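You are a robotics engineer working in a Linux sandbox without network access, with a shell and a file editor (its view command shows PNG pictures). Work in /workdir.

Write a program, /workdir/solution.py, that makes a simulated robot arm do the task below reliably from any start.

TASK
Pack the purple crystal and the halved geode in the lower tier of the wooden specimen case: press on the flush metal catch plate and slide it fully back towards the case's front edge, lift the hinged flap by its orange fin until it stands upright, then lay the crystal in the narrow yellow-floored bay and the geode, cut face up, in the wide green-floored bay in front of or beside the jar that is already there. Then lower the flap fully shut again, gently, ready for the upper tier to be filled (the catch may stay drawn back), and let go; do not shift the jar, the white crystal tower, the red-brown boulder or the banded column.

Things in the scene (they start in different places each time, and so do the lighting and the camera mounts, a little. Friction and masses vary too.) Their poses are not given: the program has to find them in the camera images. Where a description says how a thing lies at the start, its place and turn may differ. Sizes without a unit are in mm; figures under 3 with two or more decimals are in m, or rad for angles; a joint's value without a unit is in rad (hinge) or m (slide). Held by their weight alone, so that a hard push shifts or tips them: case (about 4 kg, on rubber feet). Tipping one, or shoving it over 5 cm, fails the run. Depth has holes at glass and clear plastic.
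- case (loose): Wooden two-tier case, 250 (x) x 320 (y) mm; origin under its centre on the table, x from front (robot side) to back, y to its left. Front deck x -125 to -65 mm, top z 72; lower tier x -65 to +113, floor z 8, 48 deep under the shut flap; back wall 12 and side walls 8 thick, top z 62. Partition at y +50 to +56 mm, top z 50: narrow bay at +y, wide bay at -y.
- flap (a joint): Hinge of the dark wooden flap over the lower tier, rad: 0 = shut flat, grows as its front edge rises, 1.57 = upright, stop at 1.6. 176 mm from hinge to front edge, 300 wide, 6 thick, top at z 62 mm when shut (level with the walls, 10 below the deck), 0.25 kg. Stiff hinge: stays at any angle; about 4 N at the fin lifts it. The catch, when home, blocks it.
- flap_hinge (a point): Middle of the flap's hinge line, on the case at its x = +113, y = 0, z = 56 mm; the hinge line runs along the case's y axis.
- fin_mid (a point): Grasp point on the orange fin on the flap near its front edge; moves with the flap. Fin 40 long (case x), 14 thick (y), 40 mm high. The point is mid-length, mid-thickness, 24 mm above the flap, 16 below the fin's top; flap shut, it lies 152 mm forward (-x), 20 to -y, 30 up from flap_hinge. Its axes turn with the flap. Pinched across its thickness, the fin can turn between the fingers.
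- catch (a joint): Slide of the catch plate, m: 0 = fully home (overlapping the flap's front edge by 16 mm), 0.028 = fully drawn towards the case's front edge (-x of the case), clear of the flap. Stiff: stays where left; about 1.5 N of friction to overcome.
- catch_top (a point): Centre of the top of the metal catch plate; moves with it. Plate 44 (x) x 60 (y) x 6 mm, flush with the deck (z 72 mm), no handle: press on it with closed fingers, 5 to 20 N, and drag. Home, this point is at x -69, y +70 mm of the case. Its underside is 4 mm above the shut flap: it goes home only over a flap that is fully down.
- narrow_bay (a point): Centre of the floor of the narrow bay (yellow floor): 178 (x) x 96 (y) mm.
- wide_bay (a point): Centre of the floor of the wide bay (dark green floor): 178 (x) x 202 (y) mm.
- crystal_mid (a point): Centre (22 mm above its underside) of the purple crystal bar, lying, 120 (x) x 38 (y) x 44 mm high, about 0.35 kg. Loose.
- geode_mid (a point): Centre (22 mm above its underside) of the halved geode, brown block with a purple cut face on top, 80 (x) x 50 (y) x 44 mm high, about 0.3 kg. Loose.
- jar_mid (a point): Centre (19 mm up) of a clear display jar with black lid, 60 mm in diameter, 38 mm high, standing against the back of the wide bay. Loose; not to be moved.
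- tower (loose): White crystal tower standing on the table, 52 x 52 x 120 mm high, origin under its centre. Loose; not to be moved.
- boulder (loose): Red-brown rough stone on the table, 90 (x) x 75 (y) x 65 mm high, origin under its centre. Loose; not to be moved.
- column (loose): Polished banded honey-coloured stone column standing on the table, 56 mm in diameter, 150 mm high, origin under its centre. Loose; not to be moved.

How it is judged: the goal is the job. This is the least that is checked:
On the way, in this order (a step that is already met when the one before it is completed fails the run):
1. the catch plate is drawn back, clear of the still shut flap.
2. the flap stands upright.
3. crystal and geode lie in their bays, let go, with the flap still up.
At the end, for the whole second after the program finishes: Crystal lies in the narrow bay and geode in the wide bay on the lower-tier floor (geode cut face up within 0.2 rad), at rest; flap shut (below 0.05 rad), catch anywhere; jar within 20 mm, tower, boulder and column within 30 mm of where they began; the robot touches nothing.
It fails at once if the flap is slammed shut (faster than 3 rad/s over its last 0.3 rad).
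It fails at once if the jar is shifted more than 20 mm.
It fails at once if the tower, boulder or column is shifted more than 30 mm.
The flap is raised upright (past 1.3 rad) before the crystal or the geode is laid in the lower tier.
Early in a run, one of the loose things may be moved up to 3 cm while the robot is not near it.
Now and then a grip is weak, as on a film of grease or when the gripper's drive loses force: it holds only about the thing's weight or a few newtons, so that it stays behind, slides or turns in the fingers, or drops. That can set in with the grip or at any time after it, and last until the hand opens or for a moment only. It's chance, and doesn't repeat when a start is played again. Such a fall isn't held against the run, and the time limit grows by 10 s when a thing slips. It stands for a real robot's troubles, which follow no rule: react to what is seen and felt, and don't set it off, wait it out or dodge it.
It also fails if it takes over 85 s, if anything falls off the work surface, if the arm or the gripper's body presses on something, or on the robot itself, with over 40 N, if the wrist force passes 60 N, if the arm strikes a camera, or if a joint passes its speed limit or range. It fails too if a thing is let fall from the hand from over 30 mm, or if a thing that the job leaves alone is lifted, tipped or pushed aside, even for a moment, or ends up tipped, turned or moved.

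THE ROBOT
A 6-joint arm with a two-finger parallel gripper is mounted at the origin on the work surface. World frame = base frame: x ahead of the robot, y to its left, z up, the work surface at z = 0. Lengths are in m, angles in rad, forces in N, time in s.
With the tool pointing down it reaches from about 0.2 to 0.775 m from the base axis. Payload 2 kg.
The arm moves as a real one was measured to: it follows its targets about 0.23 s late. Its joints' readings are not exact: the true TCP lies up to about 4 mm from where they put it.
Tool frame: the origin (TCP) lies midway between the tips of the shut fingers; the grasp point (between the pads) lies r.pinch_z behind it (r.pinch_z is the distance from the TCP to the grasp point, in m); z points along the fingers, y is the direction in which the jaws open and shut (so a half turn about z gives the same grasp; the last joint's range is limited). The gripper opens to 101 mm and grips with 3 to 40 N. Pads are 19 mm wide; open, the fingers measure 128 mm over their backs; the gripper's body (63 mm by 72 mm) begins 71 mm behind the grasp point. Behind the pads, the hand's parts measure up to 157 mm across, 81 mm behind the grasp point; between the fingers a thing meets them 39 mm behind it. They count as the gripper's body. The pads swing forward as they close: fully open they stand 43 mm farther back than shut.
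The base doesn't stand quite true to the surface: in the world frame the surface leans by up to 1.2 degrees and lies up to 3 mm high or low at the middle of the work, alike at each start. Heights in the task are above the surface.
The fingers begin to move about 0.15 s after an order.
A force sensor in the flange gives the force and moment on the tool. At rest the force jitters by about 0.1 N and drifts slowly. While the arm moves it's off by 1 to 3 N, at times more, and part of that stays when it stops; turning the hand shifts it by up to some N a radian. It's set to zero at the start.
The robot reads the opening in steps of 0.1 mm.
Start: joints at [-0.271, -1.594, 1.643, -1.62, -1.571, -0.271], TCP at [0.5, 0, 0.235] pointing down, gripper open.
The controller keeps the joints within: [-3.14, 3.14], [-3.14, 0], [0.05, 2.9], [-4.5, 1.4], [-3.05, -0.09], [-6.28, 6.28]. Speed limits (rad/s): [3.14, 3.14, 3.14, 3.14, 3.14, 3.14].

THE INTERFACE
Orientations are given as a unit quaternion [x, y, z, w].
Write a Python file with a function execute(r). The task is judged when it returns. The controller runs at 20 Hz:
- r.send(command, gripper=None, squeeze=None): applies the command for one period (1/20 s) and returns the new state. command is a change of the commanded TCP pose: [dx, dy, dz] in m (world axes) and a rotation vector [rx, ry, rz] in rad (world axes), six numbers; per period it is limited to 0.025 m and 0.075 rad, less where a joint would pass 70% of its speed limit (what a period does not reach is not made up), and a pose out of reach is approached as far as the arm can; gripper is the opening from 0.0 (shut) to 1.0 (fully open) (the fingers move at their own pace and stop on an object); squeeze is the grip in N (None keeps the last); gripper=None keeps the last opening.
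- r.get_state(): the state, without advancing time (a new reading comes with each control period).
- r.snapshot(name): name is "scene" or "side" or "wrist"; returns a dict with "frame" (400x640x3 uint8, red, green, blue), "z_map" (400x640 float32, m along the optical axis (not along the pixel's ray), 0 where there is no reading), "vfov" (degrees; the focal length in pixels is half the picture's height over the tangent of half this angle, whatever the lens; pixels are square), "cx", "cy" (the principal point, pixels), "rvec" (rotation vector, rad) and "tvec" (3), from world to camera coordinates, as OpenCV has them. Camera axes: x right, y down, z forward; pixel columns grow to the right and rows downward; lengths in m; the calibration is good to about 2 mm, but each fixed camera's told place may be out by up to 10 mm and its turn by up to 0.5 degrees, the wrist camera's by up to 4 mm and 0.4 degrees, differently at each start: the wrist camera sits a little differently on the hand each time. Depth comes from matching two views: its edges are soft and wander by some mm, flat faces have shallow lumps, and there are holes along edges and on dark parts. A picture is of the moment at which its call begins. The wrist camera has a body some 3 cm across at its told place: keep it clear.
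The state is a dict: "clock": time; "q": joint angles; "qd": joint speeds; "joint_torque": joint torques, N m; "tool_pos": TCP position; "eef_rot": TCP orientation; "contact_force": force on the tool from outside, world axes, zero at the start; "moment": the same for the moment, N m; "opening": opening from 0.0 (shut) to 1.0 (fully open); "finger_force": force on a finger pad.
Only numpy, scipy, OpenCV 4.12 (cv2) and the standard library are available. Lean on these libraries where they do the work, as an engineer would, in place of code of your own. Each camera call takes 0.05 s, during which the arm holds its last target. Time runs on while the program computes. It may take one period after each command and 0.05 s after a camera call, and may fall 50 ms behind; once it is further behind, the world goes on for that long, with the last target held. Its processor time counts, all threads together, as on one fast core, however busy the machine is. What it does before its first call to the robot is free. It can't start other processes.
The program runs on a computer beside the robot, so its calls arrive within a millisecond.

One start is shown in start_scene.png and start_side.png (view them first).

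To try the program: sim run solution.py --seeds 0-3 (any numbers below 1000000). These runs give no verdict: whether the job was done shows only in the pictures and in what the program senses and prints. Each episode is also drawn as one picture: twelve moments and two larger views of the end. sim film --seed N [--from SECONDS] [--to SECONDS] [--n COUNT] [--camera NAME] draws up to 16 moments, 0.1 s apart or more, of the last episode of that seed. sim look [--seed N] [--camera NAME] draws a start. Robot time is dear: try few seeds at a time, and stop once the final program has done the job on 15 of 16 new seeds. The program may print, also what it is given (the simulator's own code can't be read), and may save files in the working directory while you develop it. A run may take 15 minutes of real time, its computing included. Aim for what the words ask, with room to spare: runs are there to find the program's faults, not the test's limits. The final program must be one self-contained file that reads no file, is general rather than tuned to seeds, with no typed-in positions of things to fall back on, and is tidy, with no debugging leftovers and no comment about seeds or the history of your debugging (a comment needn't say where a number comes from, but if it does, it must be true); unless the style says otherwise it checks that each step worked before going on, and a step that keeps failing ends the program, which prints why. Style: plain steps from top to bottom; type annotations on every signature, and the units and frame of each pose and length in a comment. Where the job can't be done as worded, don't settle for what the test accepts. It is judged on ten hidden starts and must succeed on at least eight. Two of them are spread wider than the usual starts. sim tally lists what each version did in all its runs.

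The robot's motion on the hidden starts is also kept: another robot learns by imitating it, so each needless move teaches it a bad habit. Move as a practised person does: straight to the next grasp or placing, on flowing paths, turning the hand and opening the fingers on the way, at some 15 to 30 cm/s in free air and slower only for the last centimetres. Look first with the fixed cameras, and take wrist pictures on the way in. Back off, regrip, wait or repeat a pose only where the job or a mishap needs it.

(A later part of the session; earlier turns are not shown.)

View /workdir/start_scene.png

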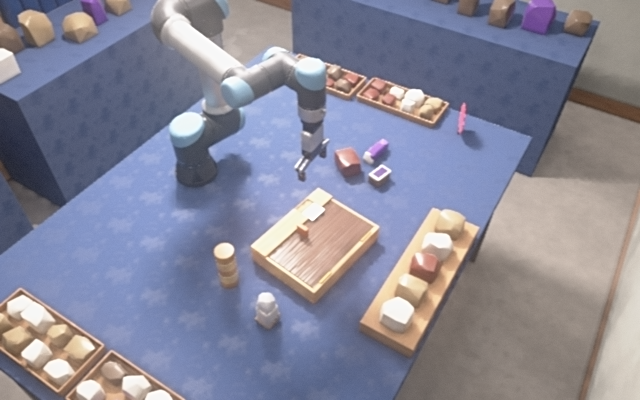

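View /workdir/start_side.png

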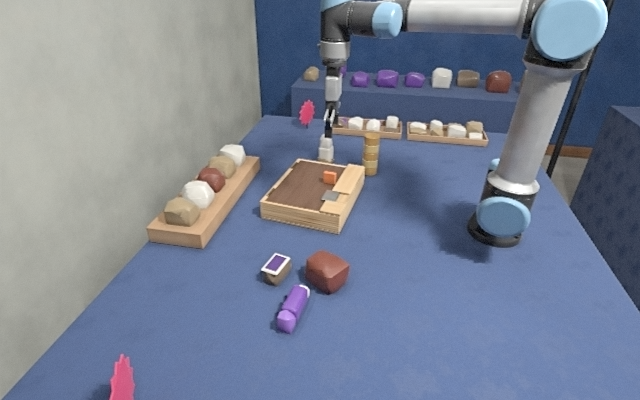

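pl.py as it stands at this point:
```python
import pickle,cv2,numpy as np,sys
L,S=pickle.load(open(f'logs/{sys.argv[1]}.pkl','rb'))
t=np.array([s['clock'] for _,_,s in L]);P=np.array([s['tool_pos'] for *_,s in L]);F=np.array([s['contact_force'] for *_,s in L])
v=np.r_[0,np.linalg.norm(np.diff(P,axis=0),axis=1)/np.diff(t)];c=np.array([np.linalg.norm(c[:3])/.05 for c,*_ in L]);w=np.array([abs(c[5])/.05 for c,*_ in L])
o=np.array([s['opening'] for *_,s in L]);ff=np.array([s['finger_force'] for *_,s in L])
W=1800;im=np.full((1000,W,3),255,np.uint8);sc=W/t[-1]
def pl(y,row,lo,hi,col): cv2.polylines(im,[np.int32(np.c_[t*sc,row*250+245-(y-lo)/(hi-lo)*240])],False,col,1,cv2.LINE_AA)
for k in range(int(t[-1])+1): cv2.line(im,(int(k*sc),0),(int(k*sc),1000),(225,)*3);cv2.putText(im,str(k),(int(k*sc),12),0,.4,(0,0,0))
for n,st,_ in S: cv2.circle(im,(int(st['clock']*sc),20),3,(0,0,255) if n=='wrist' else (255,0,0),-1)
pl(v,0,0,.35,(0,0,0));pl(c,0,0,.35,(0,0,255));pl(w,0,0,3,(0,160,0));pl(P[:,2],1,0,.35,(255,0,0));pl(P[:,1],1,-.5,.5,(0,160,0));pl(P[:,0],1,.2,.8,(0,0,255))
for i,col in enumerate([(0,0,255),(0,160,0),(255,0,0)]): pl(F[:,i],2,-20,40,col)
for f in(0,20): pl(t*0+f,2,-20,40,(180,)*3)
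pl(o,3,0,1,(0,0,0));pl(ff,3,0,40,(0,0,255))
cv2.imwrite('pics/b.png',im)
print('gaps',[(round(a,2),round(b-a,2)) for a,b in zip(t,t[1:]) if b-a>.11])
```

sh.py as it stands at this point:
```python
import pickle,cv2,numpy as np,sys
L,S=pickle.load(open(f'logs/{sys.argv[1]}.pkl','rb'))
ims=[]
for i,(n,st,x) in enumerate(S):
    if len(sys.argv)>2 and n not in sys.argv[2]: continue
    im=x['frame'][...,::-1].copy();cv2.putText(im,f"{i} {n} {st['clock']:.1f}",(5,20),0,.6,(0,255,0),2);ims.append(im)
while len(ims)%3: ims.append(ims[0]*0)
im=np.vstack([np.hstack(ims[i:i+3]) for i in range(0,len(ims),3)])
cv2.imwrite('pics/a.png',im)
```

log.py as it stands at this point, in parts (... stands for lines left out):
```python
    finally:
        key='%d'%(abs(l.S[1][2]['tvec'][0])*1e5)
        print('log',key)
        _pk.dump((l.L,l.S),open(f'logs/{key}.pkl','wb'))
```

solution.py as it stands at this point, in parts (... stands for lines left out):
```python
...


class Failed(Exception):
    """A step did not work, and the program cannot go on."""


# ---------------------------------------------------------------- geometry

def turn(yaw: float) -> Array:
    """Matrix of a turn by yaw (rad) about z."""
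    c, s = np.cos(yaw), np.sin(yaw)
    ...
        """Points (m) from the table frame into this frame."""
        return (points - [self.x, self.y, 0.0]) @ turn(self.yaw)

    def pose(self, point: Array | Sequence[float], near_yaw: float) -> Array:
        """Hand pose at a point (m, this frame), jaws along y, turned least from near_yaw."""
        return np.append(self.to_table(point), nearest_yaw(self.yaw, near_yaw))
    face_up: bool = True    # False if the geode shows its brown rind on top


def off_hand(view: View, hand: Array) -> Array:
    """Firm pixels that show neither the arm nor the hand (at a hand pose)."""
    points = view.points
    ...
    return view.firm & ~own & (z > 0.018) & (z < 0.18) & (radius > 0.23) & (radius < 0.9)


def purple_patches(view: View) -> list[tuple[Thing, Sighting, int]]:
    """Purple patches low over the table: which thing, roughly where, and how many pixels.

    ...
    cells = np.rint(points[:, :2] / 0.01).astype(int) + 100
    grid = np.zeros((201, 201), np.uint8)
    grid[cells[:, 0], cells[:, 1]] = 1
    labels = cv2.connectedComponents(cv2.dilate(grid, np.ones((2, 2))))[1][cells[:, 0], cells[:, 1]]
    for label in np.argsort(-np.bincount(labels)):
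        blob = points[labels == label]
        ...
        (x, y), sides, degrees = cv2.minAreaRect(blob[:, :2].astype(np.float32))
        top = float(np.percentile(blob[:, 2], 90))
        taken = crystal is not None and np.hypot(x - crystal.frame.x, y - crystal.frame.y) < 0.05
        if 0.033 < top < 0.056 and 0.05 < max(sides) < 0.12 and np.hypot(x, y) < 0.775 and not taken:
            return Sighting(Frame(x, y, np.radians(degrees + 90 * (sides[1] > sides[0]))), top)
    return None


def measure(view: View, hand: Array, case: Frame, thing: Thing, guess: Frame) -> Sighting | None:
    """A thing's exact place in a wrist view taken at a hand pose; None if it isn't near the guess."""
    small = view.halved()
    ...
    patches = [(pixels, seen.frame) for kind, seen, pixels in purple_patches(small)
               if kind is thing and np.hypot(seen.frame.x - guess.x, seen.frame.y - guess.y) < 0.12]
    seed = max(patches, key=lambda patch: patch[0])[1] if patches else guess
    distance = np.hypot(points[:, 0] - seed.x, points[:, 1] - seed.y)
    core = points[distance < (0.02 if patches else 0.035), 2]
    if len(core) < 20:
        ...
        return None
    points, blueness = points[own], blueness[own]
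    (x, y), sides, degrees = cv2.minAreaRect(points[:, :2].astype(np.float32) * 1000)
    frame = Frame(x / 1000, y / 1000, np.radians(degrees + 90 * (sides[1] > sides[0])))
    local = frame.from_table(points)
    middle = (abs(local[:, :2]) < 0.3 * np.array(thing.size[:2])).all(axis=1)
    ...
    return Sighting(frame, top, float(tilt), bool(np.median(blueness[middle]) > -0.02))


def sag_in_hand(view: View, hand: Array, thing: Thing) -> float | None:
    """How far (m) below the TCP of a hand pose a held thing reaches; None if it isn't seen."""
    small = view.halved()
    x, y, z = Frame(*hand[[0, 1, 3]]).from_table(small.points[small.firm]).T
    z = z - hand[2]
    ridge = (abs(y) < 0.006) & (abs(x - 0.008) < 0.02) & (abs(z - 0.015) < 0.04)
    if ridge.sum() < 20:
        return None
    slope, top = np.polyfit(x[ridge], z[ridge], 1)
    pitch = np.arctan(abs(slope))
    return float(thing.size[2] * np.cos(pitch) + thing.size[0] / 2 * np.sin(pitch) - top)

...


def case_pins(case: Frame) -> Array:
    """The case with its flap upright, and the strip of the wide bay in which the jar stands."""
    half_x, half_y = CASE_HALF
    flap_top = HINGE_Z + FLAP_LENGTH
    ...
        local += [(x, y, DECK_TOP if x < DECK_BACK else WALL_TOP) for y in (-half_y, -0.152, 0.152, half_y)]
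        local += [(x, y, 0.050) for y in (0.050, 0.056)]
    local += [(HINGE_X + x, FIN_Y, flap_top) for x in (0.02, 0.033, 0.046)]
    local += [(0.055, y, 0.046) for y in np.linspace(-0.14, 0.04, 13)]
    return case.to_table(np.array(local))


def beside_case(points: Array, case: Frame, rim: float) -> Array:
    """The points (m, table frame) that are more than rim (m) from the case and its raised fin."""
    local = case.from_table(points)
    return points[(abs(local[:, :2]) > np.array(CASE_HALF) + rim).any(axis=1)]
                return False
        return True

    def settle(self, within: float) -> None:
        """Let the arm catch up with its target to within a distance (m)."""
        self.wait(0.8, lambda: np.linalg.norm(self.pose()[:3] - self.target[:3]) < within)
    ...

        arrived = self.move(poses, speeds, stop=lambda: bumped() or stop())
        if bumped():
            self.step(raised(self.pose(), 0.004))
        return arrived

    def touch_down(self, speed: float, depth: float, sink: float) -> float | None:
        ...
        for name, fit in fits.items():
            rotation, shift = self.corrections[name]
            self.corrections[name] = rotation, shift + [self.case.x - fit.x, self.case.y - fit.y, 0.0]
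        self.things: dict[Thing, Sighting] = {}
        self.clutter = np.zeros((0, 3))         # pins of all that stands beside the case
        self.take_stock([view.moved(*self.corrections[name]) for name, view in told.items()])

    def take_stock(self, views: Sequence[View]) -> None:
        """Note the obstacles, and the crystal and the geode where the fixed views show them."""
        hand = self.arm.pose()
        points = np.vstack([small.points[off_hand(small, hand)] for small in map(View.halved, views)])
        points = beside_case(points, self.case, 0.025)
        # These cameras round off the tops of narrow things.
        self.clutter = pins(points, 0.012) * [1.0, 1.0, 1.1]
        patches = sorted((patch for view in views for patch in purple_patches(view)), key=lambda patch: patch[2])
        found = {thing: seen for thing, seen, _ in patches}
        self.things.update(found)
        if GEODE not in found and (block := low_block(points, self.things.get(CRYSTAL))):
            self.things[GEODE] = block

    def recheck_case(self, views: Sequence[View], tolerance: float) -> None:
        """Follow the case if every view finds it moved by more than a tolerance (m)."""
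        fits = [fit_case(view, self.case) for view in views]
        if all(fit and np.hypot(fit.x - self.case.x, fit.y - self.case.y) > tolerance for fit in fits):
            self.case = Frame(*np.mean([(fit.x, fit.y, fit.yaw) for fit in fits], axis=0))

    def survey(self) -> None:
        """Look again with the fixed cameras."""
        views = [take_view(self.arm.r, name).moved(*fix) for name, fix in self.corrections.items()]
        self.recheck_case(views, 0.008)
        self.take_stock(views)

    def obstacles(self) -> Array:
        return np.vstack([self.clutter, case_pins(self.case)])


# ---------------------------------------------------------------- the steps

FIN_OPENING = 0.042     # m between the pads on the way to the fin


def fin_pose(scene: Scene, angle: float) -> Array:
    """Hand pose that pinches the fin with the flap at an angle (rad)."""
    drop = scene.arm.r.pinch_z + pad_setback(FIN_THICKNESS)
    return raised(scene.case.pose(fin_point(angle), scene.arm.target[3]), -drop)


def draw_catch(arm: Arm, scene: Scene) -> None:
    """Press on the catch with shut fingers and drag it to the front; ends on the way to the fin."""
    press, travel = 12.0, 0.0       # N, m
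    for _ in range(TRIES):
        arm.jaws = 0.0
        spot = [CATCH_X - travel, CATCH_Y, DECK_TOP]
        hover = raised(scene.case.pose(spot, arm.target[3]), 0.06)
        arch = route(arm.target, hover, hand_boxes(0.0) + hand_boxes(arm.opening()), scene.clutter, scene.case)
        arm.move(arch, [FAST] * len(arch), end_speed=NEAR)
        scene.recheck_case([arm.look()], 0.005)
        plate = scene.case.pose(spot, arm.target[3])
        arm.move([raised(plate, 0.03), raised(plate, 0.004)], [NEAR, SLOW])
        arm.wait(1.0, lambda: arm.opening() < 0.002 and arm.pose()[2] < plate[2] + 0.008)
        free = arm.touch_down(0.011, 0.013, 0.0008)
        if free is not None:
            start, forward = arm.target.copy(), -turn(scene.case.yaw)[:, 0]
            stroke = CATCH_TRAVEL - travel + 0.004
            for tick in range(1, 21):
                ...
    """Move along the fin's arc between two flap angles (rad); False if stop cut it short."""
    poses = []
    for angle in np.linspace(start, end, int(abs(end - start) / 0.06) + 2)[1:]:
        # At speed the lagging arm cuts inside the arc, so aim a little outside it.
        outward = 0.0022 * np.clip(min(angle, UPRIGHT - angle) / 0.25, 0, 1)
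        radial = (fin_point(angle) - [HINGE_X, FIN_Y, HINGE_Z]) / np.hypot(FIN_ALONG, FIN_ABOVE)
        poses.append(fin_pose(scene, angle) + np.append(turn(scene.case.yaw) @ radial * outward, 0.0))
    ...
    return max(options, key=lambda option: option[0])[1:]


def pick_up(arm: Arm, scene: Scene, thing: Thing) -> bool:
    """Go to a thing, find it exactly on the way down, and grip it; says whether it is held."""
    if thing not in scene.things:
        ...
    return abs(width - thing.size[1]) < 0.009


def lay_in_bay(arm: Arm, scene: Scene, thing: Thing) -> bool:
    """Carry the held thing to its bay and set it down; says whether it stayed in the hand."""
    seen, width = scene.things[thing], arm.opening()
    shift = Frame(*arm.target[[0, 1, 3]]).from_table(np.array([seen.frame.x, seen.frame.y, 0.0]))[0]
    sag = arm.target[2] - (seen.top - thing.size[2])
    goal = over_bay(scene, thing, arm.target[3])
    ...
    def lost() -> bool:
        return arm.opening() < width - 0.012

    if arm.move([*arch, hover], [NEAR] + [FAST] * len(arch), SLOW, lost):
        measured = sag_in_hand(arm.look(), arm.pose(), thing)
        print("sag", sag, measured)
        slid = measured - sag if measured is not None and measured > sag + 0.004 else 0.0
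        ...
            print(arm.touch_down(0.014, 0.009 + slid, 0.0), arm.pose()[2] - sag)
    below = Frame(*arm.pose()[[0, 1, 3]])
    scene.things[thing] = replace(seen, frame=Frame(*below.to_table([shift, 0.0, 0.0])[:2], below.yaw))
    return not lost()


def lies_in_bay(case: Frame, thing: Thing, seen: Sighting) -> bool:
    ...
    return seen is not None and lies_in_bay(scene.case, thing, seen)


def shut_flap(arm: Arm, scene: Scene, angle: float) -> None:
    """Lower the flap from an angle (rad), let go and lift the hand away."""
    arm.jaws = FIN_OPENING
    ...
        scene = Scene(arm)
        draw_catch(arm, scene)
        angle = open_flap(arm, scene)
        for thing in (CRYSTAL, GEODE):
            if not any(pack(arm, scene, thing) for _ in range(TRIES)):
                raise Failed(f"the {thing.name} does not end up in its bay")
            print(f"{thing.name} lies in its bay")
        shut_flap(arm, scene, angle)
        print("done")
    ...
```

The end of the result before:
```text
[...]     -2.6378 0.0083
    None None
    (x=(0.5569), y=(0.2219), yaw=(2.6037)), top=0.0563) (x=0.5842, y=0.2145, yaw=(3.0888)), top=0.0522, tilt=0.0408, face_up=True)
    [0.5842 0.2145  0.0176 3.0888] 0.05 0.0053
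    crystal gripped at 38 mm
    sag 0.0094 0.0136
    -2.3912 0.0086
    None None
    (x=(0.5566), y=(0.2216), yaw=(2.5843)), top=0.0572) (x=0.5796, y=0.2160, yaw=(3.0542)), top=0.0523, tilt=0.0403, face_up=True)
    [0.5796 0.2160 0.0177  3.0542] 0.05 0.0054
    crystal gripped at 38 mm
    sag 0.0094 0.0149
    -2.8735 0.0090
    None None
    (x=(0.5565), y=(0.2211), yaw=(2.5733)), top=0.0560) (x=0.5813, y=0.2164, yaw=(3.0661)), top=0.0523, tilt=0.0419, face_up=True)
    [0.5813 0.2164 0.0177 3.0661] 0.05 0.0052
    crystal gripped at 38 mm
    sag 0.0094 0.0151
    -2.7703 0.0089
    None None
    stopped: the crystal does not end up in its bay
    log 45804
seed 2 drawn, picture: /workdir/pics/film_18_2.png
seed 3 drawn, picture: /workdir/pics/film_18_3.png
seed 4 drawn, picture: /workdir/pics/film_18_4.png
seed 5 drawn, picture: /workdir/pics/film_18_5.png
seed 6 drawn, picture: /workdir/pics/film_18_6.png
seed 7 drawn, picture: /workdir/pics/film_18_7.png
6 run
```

```bash
cd /workdir; python3 pl.py 45697; python3 sh.py 45606 scene,side; ls -la logs
```

View /workdir/pics/b.png

View /workdir/pics/a.png

```text
gaps [(np.float64(7.85), np.float64(0.15)), (np.float64(13.5), np.float64(0.15)), (np.float64(20.55), np.float64(0.15)), (np.float64(25.85), np.float64(0.15)), (np.float64(31.25), np.float64(0.15))]
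total 411772
drwxr-xr-x 2 agent agent     4096 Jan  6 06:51 .
drwxr-xr-x 5 agent agent     4096 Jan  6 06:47 ..
-rw-r--r-- 1 agent agent 67108864 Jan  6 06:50 43883.pkl
-rw-r--r-- 1 agent agent 67108864 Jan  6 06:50 45036.pkl
-rw-r--r-- 1 agent agent 36201613 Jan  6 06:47 45089.pkl
-rw-r--r-- 1 agent agent 54232110 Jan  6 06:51 45606.pkl
-rw-r--r-- 1 agent agent 48784515 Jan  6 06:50 45697.pkl
-rw-r--r-- 1 agent agent 52381219 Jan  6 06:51 45804.pkl
-rw-r--r-- 1 agent agent 59610480 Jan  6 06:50 45899.pkl
-rw-r--r-- 1 agent agent 36202849 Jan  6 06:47 45917.pkl
```

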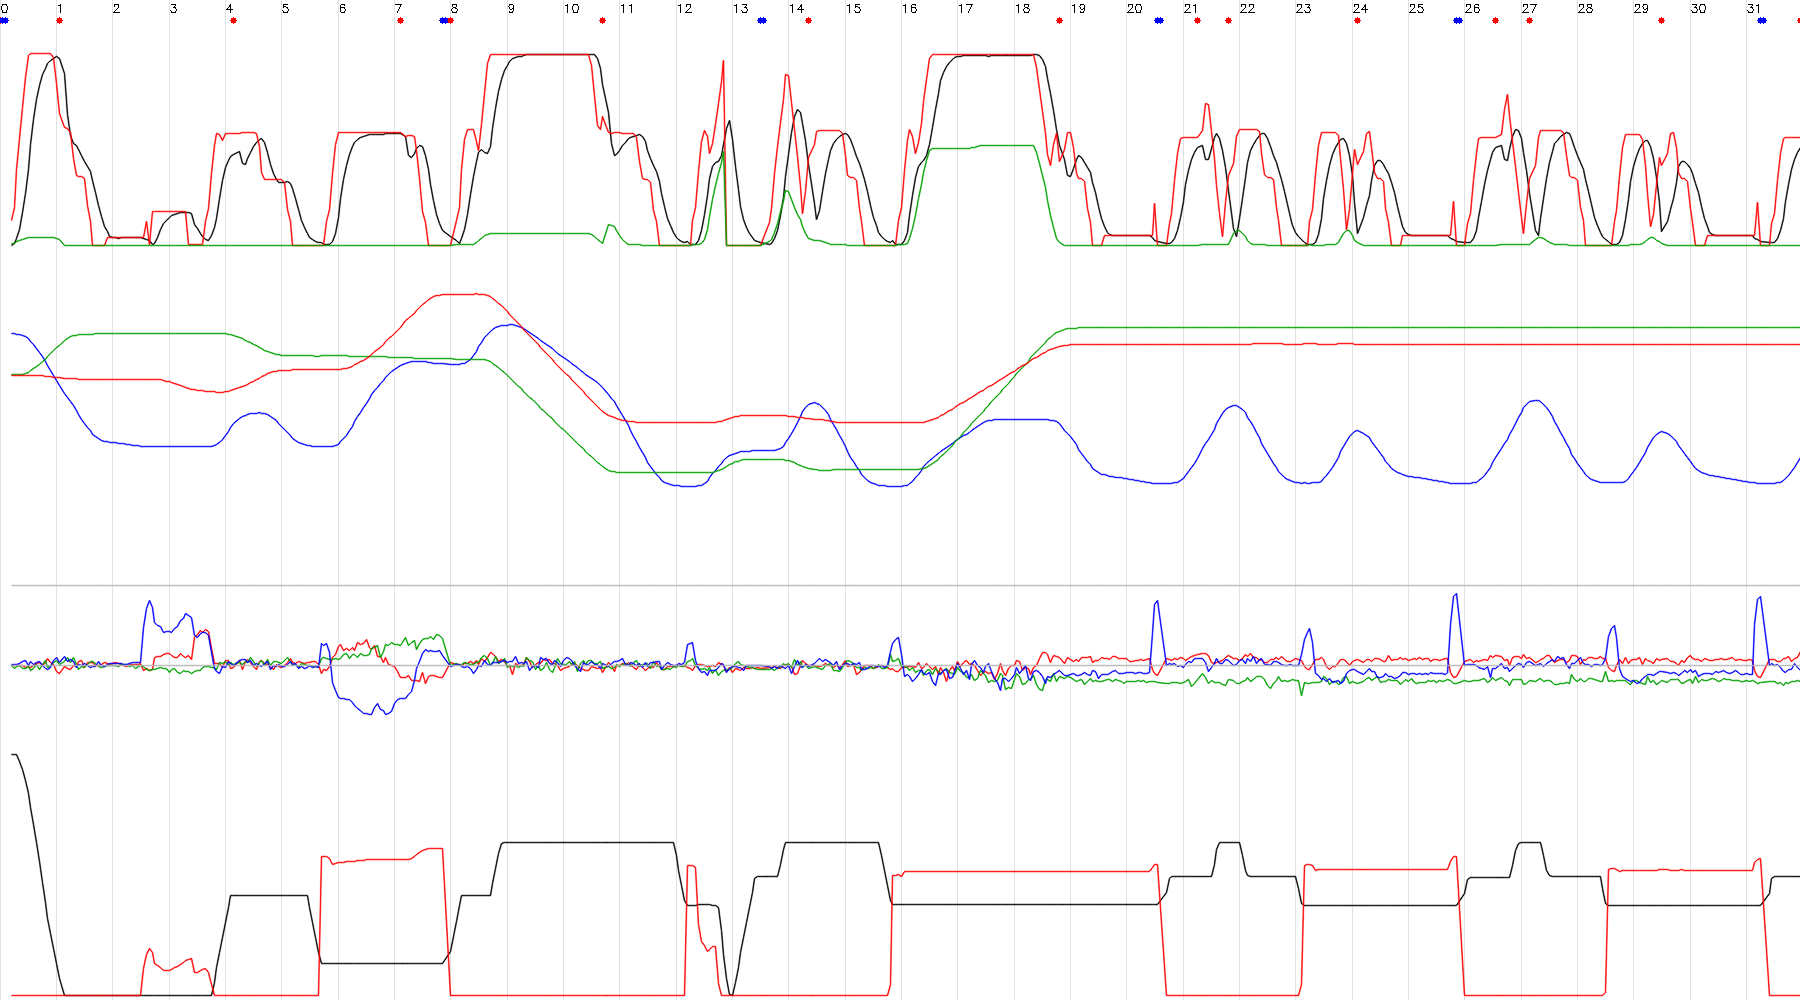

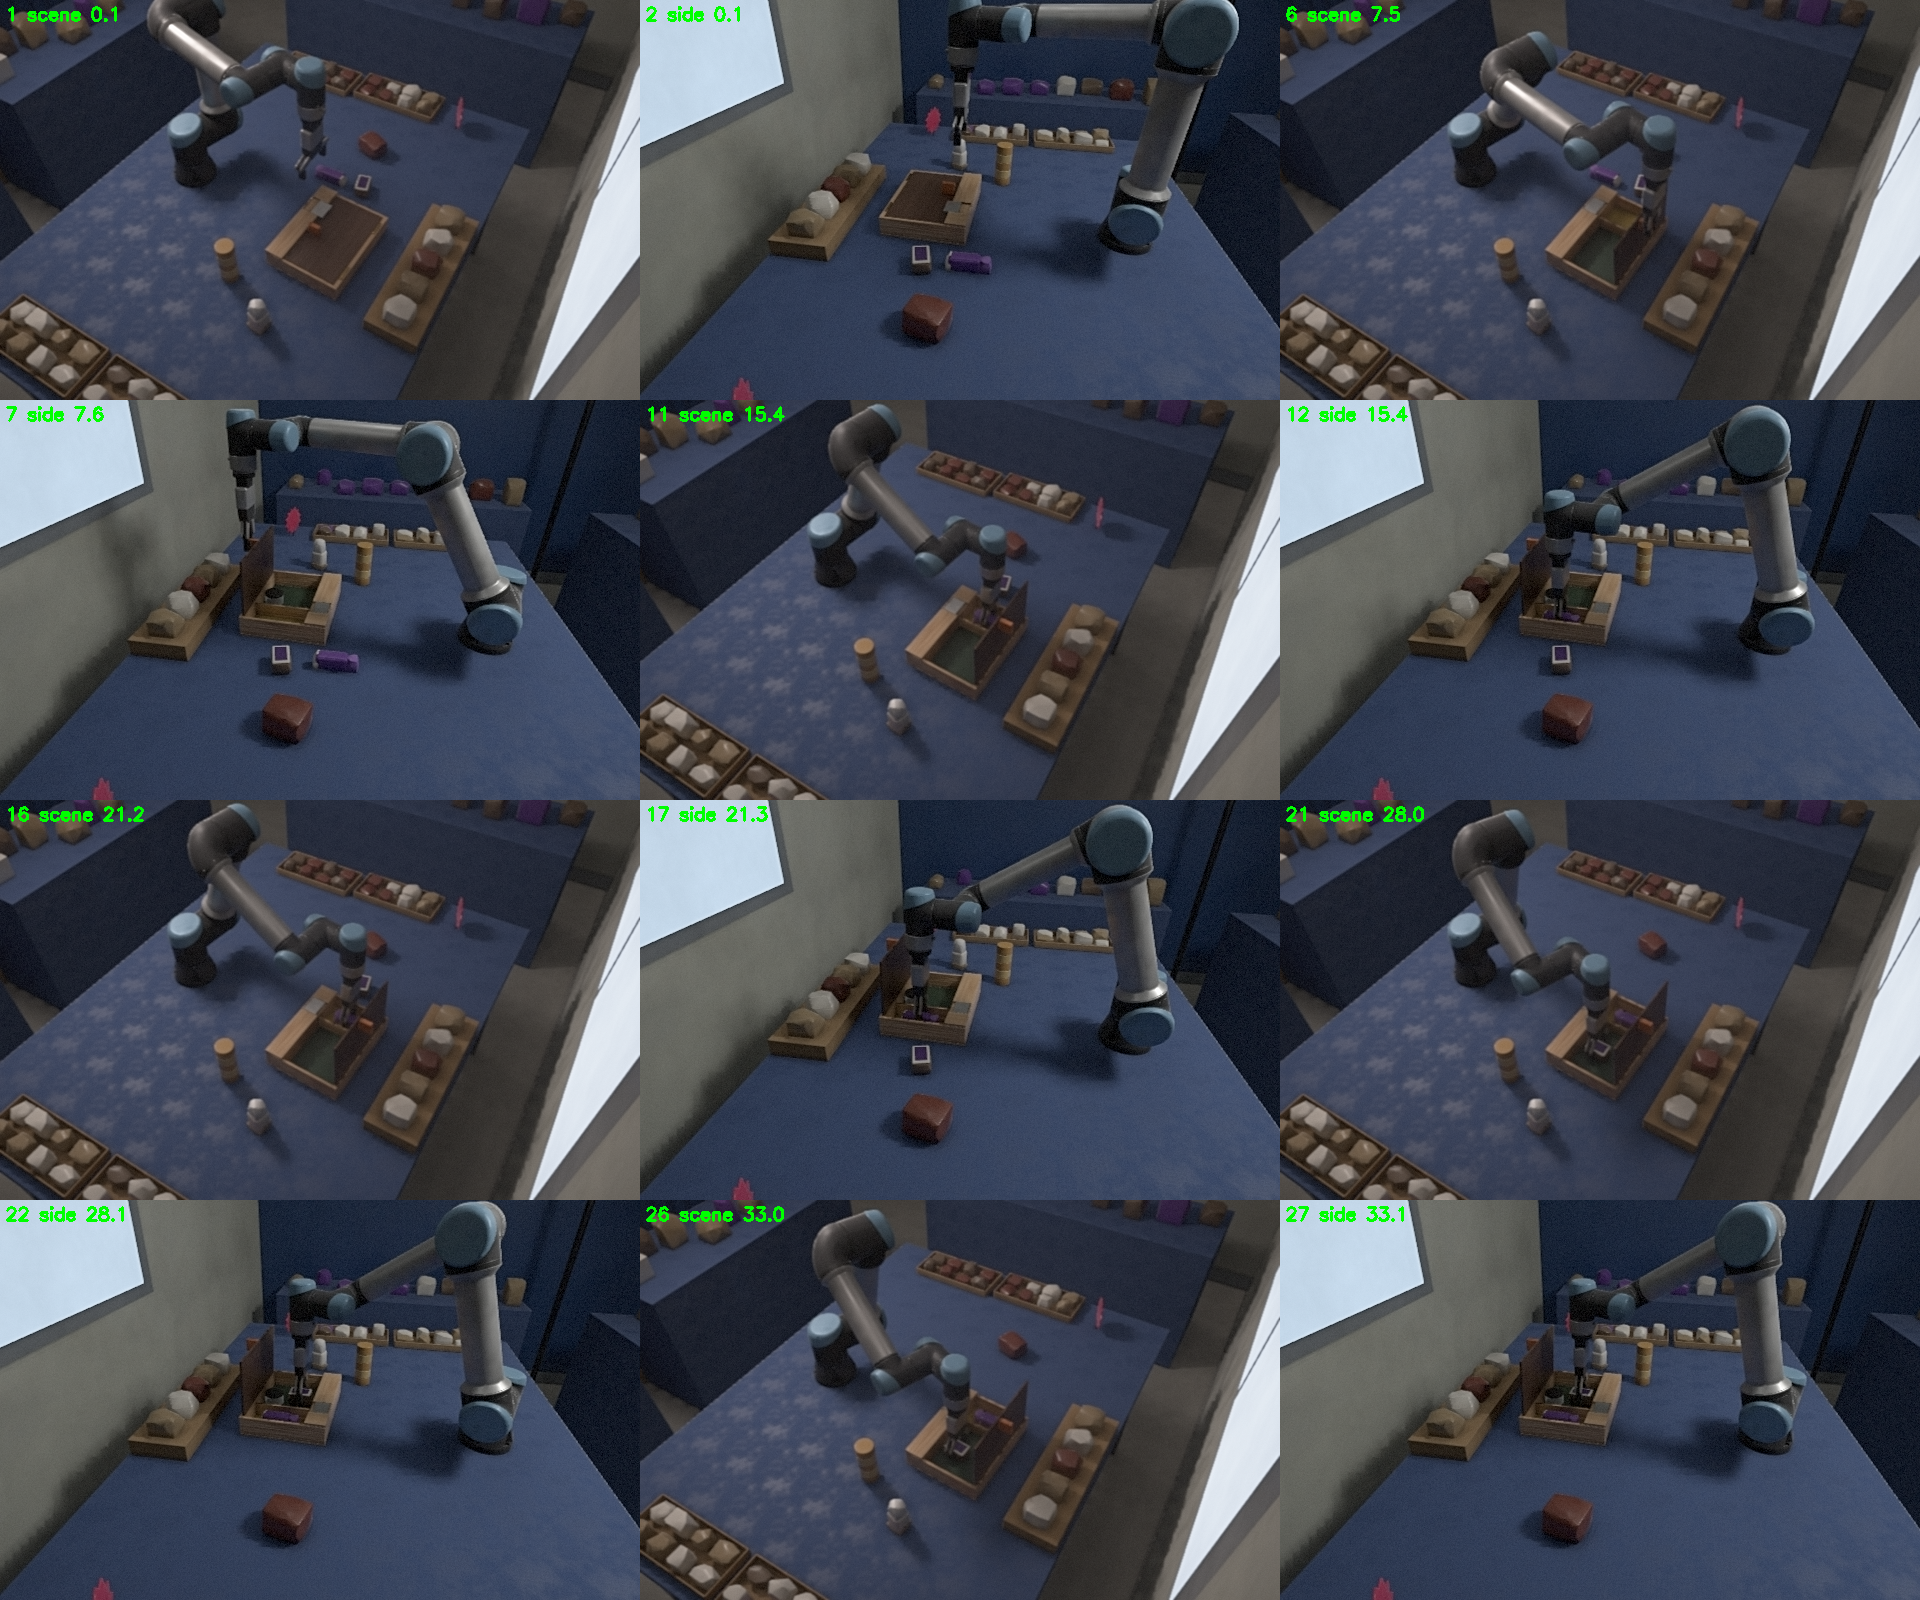

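```bash
cd /workdir; python3 - <<'E'
s=open('solution.py').read()
def rep(a,b):
    global s
    assert s.count(a)==1,(s.count(a),a)
    s=s.replace(a,b)
def cut(a,b,new):
    global s
    i=s.index(a);j=s.index(b,i) if b else len(s);s=s[:i]+new+s[j:]
rep('''cannot go on."""
''','''cannot go on."""


class NoRoom(Failed):
    """The fingers do not fit beside a thing."""
''')
rep('''    def pose(self, point''','''    def distance(self, other: Frame) -> float:
        """Distance (m) between the two origins."""
        return float(np.hypot(self.x - other.x, self.y - other.y))

    def pose(self, point''')
cut("def off_hand(","def purple_patches",'''def off_hand(view: View, arm: Arm) -> Array:
    """Firm pixels that show something standing on the table, other than the robot."""
    points, hand, opening = view.points, arm.pose(), arm.opening()
    x, y, z = np.moveaxis(Frame(*hand[[0, 1, 3]]).from_table(points).astype(np.float32), -1, 0)
    above_tips = z - hand[2] - pad_setback(opening)
    pads = (abs(x) < 0.02) & (abs(abs(y) - opening / 2 - 0.011) < 0.015) & (above_tips > -0.008)
    links = (abs(x) < 0.045) & (abs(y) < 0.09) & (above_tips > 0.03)
    radius = np.hypot(points[..., 0], points[..., 1])
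    return view.firm & ~pads & ~links & (z > 0.018) & (z < 0.18) & (radius > 0.23) & (radius < 0.9)


''')
rep("cv2.dilate(grid, np.ones((2, 2)))","cv2.dilate(grid, np.ones((3, 3)))")
rep("0.05 < max(sides) < 0.12 and np.hypot(x, y) < 0.775","0.05 < max(sides) < 0.11 and np.hypot(x, y) < 0.775")
cut("def measure(","    distance = np.hypot(points",'''def measure(view: View, arm: Arm, case: Frame, thing: Thing, guess: Frame) -> Sighting | None:
    """A thing's exact place in a fresh wrist view; None if it isn't near the guess."""
    usable = off_hand(view, arm)
    points = view.points[usable]
    red, _, blue, _ = view.shares
    blueness = (blue - red)[usable]
    loose = points[:, 2] > case_height(case.from_table(points), 0.005) + 0.008
    points, blueness = points[loose], blueness[loose]
    patches = [(pixels, seen.frame) for kind, seen, pixels in purple_patches(view)
               if kind is thing and seen.frame.distance(guess) < 0.12]
    seed = max(patches, key=lambda patch: patch[0])[1] if patches else guess
''')
rep('''    frame = Frame(x / 1000, y / 1000,''','''    if abs(max(sides) / 1000 - thing.size[0]) > 0.028:
        return None
    frame = Frame(x / 1000, y / 1000,''')
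rep("def sag_in_hand(view: View, hand: Array, thing: Thing) -> float | None:\n    \"\"\"How far (m) below the TCP of a hand pose a held thing reaches; None if it isn't seen.\"\"\"\n    small = view.halved()\n",
    "def sag_in_hand(view: View, hand: Array, thing: Thing) -> float | None:\n    \"\"\"How far (m) below the TCP of a hand pose a held thing reaches; None if it isn't seen.\"\"\"\n    small = view.halved()\n")
rep("pitch = np.arctan(abs(slope))","pitch = np.arctan(abs(slope)) if abs(slope) > 0.12 else 0.0    # the stones are not quite level")
rep("abs(x - 0.008) < 0.02","abs(x - 0.005) < 0.022")
rep('''    local += [(0.055, y, 0.046) for y in np.linspace(-0.14, 0.04, 13)]
''','')
rep("The case with its flap upright, and the strip of the wide bay in which the jar stands.","The case with its flap upright.")
rep("from the case and its raised fin.","from the case.")
cut("        self.things: dict[Thing","    def recheck_case",'''        self.things: dict[Thing, Sighting] = {}
        self.clutter = np.zeros((0, 3))         # pins of all that stands beside the case
        self.take_stock([view.moved(*self.corrections[name]) for name, view in told.items()])

    def fixed_views(self) -> list[View]:
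        return [take_view(self.arm.r, name).moved(*fix) for name, fix in self.corrections.items()]

    def note_clutter(self, views: Sequence[View]) -> Array:
        """Note what the fixed views show standing beside the case; gives its points (m)."""
        points = np.vstack([small.points[off_hand(small, self.arm)] for small in map(View.halved, views)])
        points = beside_case(points, self.case, 0.025)
        self.clutter = pins(points, 0.012) * [1.0, 1.0, 1.1]    # these cameras round off narrow tops
        return points

    def take_stock(self, views: Sequence[View]) -> None:
        """Note the obstacles, and the crystal and the geode, while both lie on the table."""
        points = self.note_clutter(views)
        patches = [patch for view in views for patch in purple_patches(view)]
        for thing, seen, _ in sorted(patches, key=lambda patch: patch[2]):
            self.things[thing] = seen
        if GEODE not in self.things and (block := low_block(points, self.things.get(CRYSTAL))):
            self.things[GEODE] = block

''')
rep("fit and np.hypot(fit.x - self.case.x, fit.y - self.case.y) > tolerance","fit and fit.distance(self.case) > tolerance")
cut("    def survey(self)","    def obstacles",'''    def survey(self) -> None:
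        """Look at the whole table again with the fixed cameras."""
        views = self.fixed_views()
        self.recheck_case(views, 0.008)
        self.take_stock(views)

    def watch_obstacles(self) -> None:
        """Look at the case and the obstacles again with the fixed cameras."""
        views = self.fixed_views()
        self.recheck_case(views, 0.008)
        self.note_clutter(views)

    def refind(self, thing: Thing) -> None:
        """Look for a lost thing with the fixed cameras: purple, near, and not the other thing."""
        views = self.fixed_views()
        self.note_clutter(views)
        last = self.things[thing].frame
        patches = [(pixels, seen) for view in views for _, seen, pixels in purple_patches(view)
                   if seen.frame.distance(last) < 0.3 and not self.is_other(thing, seen.frame)]
        if patches:
            self.things[thing] = max(patches, key=lambda patch: patch[0])[1]

    def is_other(self, thing: Thing, place: Frame) -> bool:
        """Whether a place lies on the thing to pack that is not this one."""
        point = np.array([[place.x, place.y, 0.0]])
        return any(len(apart_from(point, other, seen, 0.012)) == 0
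                   for other, seen in self.things.items() if other is not thing)

    def locate(self, view: View, thing: Thing) -> Sighting | None:
        """Measure a thing in a fresh wrist view, and note it; None if it is not found."""
        seen = measure(view, self.arm, self.case, thing, self.things[thing].frame)
        if seen is None or self.is_other(thing, seen.frame):
            return None
        self.things[thing] = seen
        return seen

''')
rep('''        # At speed the lagging arm cuts inside the arc, so aim a little outside it.
        outward = 0.0022 * np.clip''','''        # Going down, the lagging arm would press the fin towards the hinge: aim a little outside.
        outward = 0.002 * (end < start) * np.clip''')
cut("def pick_up(","def lay_in_bay",'''def fly_over(arm: Arm, scene: Scene, thing: Thing) -> View:
    """Come down over a thing, turning and opening the hand; a wrist view from the way down."""
    rough = scene.things[thing]
    opening = thing.size[1] + 0.026
    above = np.array([rough.frame.x, rough.frame.y, rough.top + 0.105, pick_yaw(arm, scene, thing)])
    arch = route(arm.target, above, hand_boxes(opening), scene.obstacles(), scene.case)

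    def open_when_clear() -> bool:
        if arm.pose()[2] > arch[0][2] - MARGIN or abs(arm.target - arch[0])[:2].max() > 0.03:
            arm.jaws = opening
        return False

    arm.move([*arch, raised(arch[-1], -0.02)], [NEAR] + [FAST] * len(arch), NEAR, open_when_clear)
    return arm.look().halved()


def take_hold(arm: Arm, scene: Scene, thing: Thing, view: View) -> bool:
    """Grip the thing that the fresh wrist view has located; says whether it is between the pads."""
    seen = scene.things[thing]
    points = view.points[off_hand(view, arm)]
    points = points[points[:, 2] > case_height(scene.case.from_table(points), 0.012) + 0.008]
    nearby = apart_from(pins(points, 0.005), thing, seen, 0.009)
    others = apart_from(scene.clutter, thing, seen, 0.025)
    scene.clutter = pins(np.vstack([others, nearby]), 0.012)
    # Tall things may be hidden from the wrist camera by the hand itself.
    obstacles = np.vstack([nearby, case_pins(scene.case), others[others[:, 2] > 0.09]])
    grasp, arm.jaws, room = choose_grasp(thing, seen, arm.target[3], obstacles)
    print(grasp, arm.jaws, room)
    if room < -0.002:
        raise NoRoom(f"there is no room for the fingers beside the {thing.name}")
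    aligned = raised(grasp, max(arm.target[2] - 0.035 - grasp[2], 0.06))
    if not arm.lower([aligned, raised(grasp, 0.025), grasp], [NEAR, NEAR, SLOW]):
        return False
    arm.settle(0.008)
    return abs(arm.grip(22.0) - thing.size[1]) < 0.012


''')
rep('''    if arm.move([*arch, hover], [NEAR] + [FAST] * len(arch), SLOW, lost):
''','''    def weak_at_lift() -> bool:
        return arm.state["finger_force"] < 0.5 * arm.squeeze and arm.pose()[2] < start[2] + 0.008

    held = arm.move([*arch, hover], [NEAR] + [FAST] * len(arch), SLOW, lambda: lost() or weak_at_lift())
    if not held and weak_at_lift():
        arm.halt()
    if held:
''')
rep("    seen, width = scene.things[thing], arm.opening()\n","    seen, width, start = scene.things[thing], arm.opening(), arm.target.copy()\n")
rep("    return not lost()\n","    return held and not lost()\n")
rep("            self.step(raised(self.pose(), 0.004))\n","            self.halt(0.004)\n")
rep('''    def settle(self''','''    def halt(self, rise: float = 0.0) -> None:
        """Take the target back to where the hand is, or a height (m) above that."""
        pose = raised(self.pose(), rise)
        while abs(self.target - pose).max() > 1e-6:
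            self.step(pose)
        self.speed = 0.0

    def settle(self''')
cut("def pack(","def shut_flap",'''def pack(arm: Arm, scene: Scene, thing: Thing) -> None:
    """Move a thing into its bay, fetching it again if it slips; ends rising from the bay."""
    if thing not in scene.things:
        raise Failed(f"the {thing.name} is not in view")
    for _ in range(TRIES):
        view = fly_over(arm, scene, thing)
        seen = scene.locate(view, thing)
        print(seen)
        if seen is None:
            print(f"the {thing.name} is not where it was last seen")
            scene.refind(thing)
            continue
        if lies_in_bay(scene.case, thing, seen):
            return
        if thing is GEODE and not seen.face_up:
            raise Failed("the geode has fallen with its cut face turned away, and cannot be righted")
        if not (take_hold(arm, scene, thing, view) and lay_in_bay(arm, scene, thing)):
            print(f"the {thing.name} is not held")
            arm.release(max(arm.opening(), thing.size[1] + 0.012))
            arm.wait(0.2)
            scene.refind(thing)
            continue
        arm.release(arm.opening() + 0.012, scene.watch_obstacles)
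        arm.move([raised(arm.target, 0.085)], [NEAR], end_speed=NEAR)
        seen = scene.locate(arm.look().halved(), thing)
        print(seen, seen and scene.case.from_table(np.array([seen.frame.x, seen.frame.y, 0.0])))
        if seen is not None and lies_in_bay(scene.case, thing, seen):
            return
        print(f"the {thing.name} does not lie right")
    raise Failed(f"the {thing.name} does not end up in its bay")


''')
cut("        for thing in (CRYSTAL, GEODE):","        shut_flap(",'''        try:
            pack(arm, scene, CRYSTAL)
        except NoRoom:
            pack(arm, scene, GEODE)
            pack(arm, scene, CRYSTAL)
        else:
            pack(arm, scene, GEODE)
''')
open('solution.py','w').write(s)
s=open('log.py').read()
s=s.replace("_pk.dump((l.L,l.S),","l.S=[(n,st,dict(x,z_map=x['z_map'])) for n,st,x in l.S][:35]\n        _pk.dump((l.L,l.S),")
open('log.py','w').write(s)
E
cat > rp.py <<'E'
import pickle,sys,time,numpy as np
from solution import *
class R:
    pinch_z=.015
    def __init__(s,S): s.S=S;s.i=0
    def snapshot(s,n):
        x=s.S[s.i];assert x[0]==n,(x[0],n);s.i+=1;return x[2]
    def get_state(s): return s.S[s.i][1]
def f(s,c): return s and (np.round(c.from_table(np.array([s.frame.x,s.frame.y,s.top]))*1e3).tolist(),round(float(s.frame.yaw-c.yaw)%np.pi,2),round(s.tilt,2),s.face_up)
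for key in sys.argv[1:]:
    L,S=pickle.load(open(f'logs/{key}.pkl','rb'));r=R(S);a=Arm(r);sc=Scene(a);print(key)
    while r.i<len(S):
        n,st,_=S[r.i];a.state=st
        if n=='scene':
            i=r.i;vs=sc.fixed_views();p=sc.note_clutter(vs);fits=[fit_case(v,sc.case) for v in vs]
            print('  ',i,'case',[x and round(x.distance(sc.case)*1e3,1) for x in fits],'low',f(low_block(p,sc.things[CRYSTAL]),sc.case));continue
        i=r.i;v=a.look();h=a.pose();w=a.opening()
        if st['clock']<5: x=fit_case(v,sc.case);print('  ',i,'case',x and round(x.distance(sc.case)*1e3,1))
        if st['clock']<8.5: continue
        if st['finger_force']>3 and w>.03: print('  ',i,'sag',sag_in_hand(v,h,CRYSTAL if w<.045 else GEODE));continue
        t=time.time();o=[f(measure(v.halved(),a,sc.case,th,Frame(h[0],h[1],0)),sc.case) for th in(CRYSTAL,GEODE)]
        print('  ',i,round(w*1e3),round(h[2]*1e3),o,round(time.time()-t,3))
E
python3 rp.py 45606 45697 45899 45804 45089
```

```text
45606
   3 case 0.1
   4 case 1.1
   6 case [0.9, 0.9] low ([-31.0, 280.0, 49.0], 1.9, 0.0, True)
   9 64 154 [([-170.0, 246.0, 44.0], 0.07, 0.03, True), ([-161.0, 247.0, 44.0], 0.06, 0.05, True)] 0.022
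   10 sag 0.01090860388378842
   11 case [0.6, 1.0] low ([-28.0, 280.0, 46.0], 2.04, 0.0, True)
   13 50 54 [([16.0, 103.0, 51.0], 3.14, 0.04, True), ([24.0, 103.0, 51.0], 3.14, 0.03, True)] 0.026
   14 64 145 [([14.0, 102.0, 51.0], 0.0, 0.03, True), ([8.0, 102.0, 51.0], 0.0, 0.07, True)] 0.024
   15 sag 0.01817902668051558
   16 case [0.6, 0.6] low ([-30.0, 282.0, 45.0], 1.96, 0.0, True)
   18 49 61 [([19.0, 102.0, 51.0], 0.05, 0.04, True), ([9.0, 102.0, 51.0], 0.05, 0.07, True)] 0.026
   19 76 144 [None, ([-31.0, 274.0, 43.0], 1.91, 0.02, True)] 0.022
   20 sag 0.008085348649800601
   21 case [0.3, 1.2] low None
   23 62 52 [([10.0, -49.0, 52.0], 0.06, 0.01, True), ([-8.0, -50.0, 52.0], 0.06, 0.01, True)] 0.027
   24 76 127 [None, ([-6.0, -51.0, 52.0], 0.06, 0.0, True)] 0.025
   25 sag 0.0078393867671675
   26 case [0.3, 1.3] low None
   28 62 52 [([9.0, -51.0, 52.0], 0.01, 0.01, True), ([-12.0, -52.0, 52.0], 3.08, 0.01, True)] 0.028
   29 76 144 [([-613.0, 730.0, 58.0], 0.04, 0.12, False), None] 0.02
45697
   3 case 1.3
   4 case 1.4
   6 case [0.5, 1.7] low ([-233.0, 308.0, 44.0], 1.24, 0.0, True)
   9 64 153 [([-136.0, -512.0, 44.0], 0.35, 0.04, True), ([-137.0, -513.0, 43.0], 0.35, 0.02, True)] 0.022
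   10 case [0.3, 1.8] low ([-234.0, 303.0, 45.0], 1.47, 0.0, True)
   12 64 129 [([-138.0, -501.0, 44.0], 0.36, 0.04, True), ([-144.0, -503.0, 44.0], 0.36, 0.02, True)] 0.022
   13 sag 0.011060979595503617
   14 case [0.4, 1.8] low ([-230.0, 308.0, 45.0], 1.24, 0.0, True)
   16 50 54 [([18.0, 103.0, 51.0], 0.03, 0.04, True), ([12.0, 103.0, 51.0], 0.0, 0.06, True)] 0.024
   17 64 128 [([17.0, 103.0, 52.0], 0.04, 0.04, True), ([25.0, 102.0, 51.0], 0.07, 0.0, True)] 0.022
   18 sag 0.011511731356528145
   19 case [0.5, 1.9] low ([-231.0, 312.0, 44.0], 1.2, 0.0, True)
   21 50 54 [([19.0, 103.0, 51.0], 0.0, 0.03, True), ([22.0, 103.0, 51.0], 0.0, 0.02, True)] 0.025
   22 64 136 [([17.0, 101.0, 52.0], 0.02, 0.04, True), ([21.0, 101.0, 51.0], 0.02, 0.01, True)] 0.022
   23 sag 0.011525352043523736
   24 case [0.5, 2.3] low ([-234.0, 307.0, 44.0], 1.22, 0.0, True)
   26 50 54 [([16.0, 102.0, 51.0], 3.08, 0.04, True), ([23.0, 102.0, 51.0], 3.08, 0.0, True)] 0.025
45899
   3 case 1.3
   4 case 1.5
   6 case [0.2, 0.3] low ([-123.0, 507.0, 47.0], 1.88, 0.0, True)
   9 64 157 [([-6.0, 482.0, 44.0], 1.25, 0.03, True), ([-3.0, 491.0, 44.0], 1.25, 0.03, True)] 0.023
   10 sag 0.01109420080280496
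   11 case [0.6, 0.6] low ([-120.0, 500.0, 46.0], 1.77, 0.0, True)
   13 50 56 [([17.0, 102.0, 51.0], 3.11, 0.03, True), ([5.0, 102.0, 51.0], 3.12, 0.0, True)] 0.024
   14 64 129 [([17.0, 103.0, 51.0], 3.13, 0.03, True), ([5.0, 102.0, 51.0], 0.02, 0.01, True)] 0.022
   15 sag 0.018554671248427388
   16 case [0.6, 0.6] low ([-126.0, 497.0, 46.0], 1.35, 0.0, True)
   18 49 61 [([15.0, 103.0, 51.0], 0.03, 0.02, True), ([5.0, 103.0, 51.0], 0.03, 0.01, True)] 0.024
   19 76 147 [None, ([-122.0, 501.0, 45.0], 1.58, 0.0, True)] 0.02
   20 sag 0.008268788966428034
   21 case [0.4, 0.7] low None
   23 62 51 [None, ([-8.0, -51.0, 51.0], 3.12, 0.01, True)] 0.027
   24 76 143 [([15.0, 102.0, 51.0], 3.1, 0.03, True), ([7.0, 103.0, 51.0], 3.1, 0.01, True)] 0.023
   25 case [0.6, 0.7] low None
   27 76 152 [([14.0, 105.0, 51.0], 3.12, 0.02, True), ([7.0, 104.0, 51.0], 3.13, 0.07, True)] 0.023
   28 case [0.6, 0.7] low None
   30 76 153 [([16.0, 106.0, 51.0], 3.11, 0.03, True), ([6.0, 107.0, 51.0], 0.01, 0.1, True)] 0.023
   31 case [0.2, 0.4] low None
45804
   3 case 1.4
   4 case 1.6
   6 case [0.2, 1.2] low ([-29.0, 293.0, 47.0], 2.2, 0.0, True)
   9 64 157 [([-170.0, 283.0, 44.0], 1.83, 0.04, True), ([-168.0, 277.0, 44.0], 1.83, 0.03, True)] 0.023
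   10 sag 0.010645611246249763
   11 case [0.1, 1.2] low ([-22.0, 288.0, 48.0], 2.34, 0.0, True)
   13 50 54 [([16.0, 102.0, 52.0], 0.03, 0.05, True), ([11.0, 102.0, 52.0], 0.03, 0.07, True)] 0.025
   14 64 144 [([19.0, 102.0, 52.0], 0.03, 0.04, True), ([26.0, 102.0, 52.0], 0.03, 0.01, True)] 0.023
   15 sag 0.011029536882002207
   16 case [0.2, 1.0] low ([-18.0, 288.0, 47.0], 2.3, 0.0, True)
   18 50 55 [([16.0, 103.0, 52.0], 3.14, 0.04, True), ([25.0, 103.0, 52.0], 3.14, 0.01, True)] 0.025
   19 64 145 [([14.0, 103.0, 52.0], 3.14, 0.04, True), ([21.0, 104.0, 52.0], 0.04, 0.07, True)] 0.022
   20 sag 0.011183738592866956
   21 case [0.2, 1.1] low ([-26.0, 287.0, 47.0], 2.21, 0.0, True)
   23 50 55 [([17.0, 103.0, 52.0], 3.12, 0.05, True), ([23.0, 103.0, 52.0], 3.12, 0.02, True)] 0.026
   24 64 144 [([16.0, 104.0, 52.0], 0.01, 0.04, True), ([24.0, 104.0, 52.0], 0.01, 0.06, True)] 0.024
   25 sag 0.011249702805227232
   26 case [0.1, 1.1] low ([-29.0, 290.0, 48.0], 2.2, 0.0, True)
   28 50 55 [([18.0, 103.0, 52.0], 3.14, 0.05, True), ([11.0, 103.0, 52.0], 3.14, 0.07, True)] 0.018
45089
   3 case 0.7
   4 case 0.3
   7 case [0.5, 0.7] low ([-192.0, 191.0, 47.0], 2.68, 0.0, True)
   9 64 183 [([-19.0, -318.0, 45.0], 1.18, 0.02, True), ([-16.0, -310.0, 45.0], 1.18, 0.07, True)] 0.015
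   10 sag 0.010382809810898258
   11 50 63 [([18.0, 101.0, 51.0], 3.08, 0.02, True), ([9.0, 102.0, 51.0], 3.11, 0.02, True)] 0.018
   12 case [0.7, 0.6] low ([-190.0, 194.0, 45.0], 2.61, 0.0, True)
   14 76 165 [None, ([-194.0, 190.0, 43.0], 2.85, 0.02, True)] 0.016
   15 sag 0.007613065653333875
   16 62 62 [None, ([-8.0, -51.0, 52.0], 0.07, 0.02, True)] 0.019
   17 42 249 [([52.0, -19.0, 45.0], 0.79, 0.06, True), ([36.0, -30.0, 51.0], 0.65, 0.13, False)] 0.017
   18 13 137 [([-20.0, 78.0, 145.0], 1.59, 0.0, False), ([-20.0, -86.0, 148.0], 1.56, 0.55, False)] 0.019
   19 19 61 [None, None] 0.016
```

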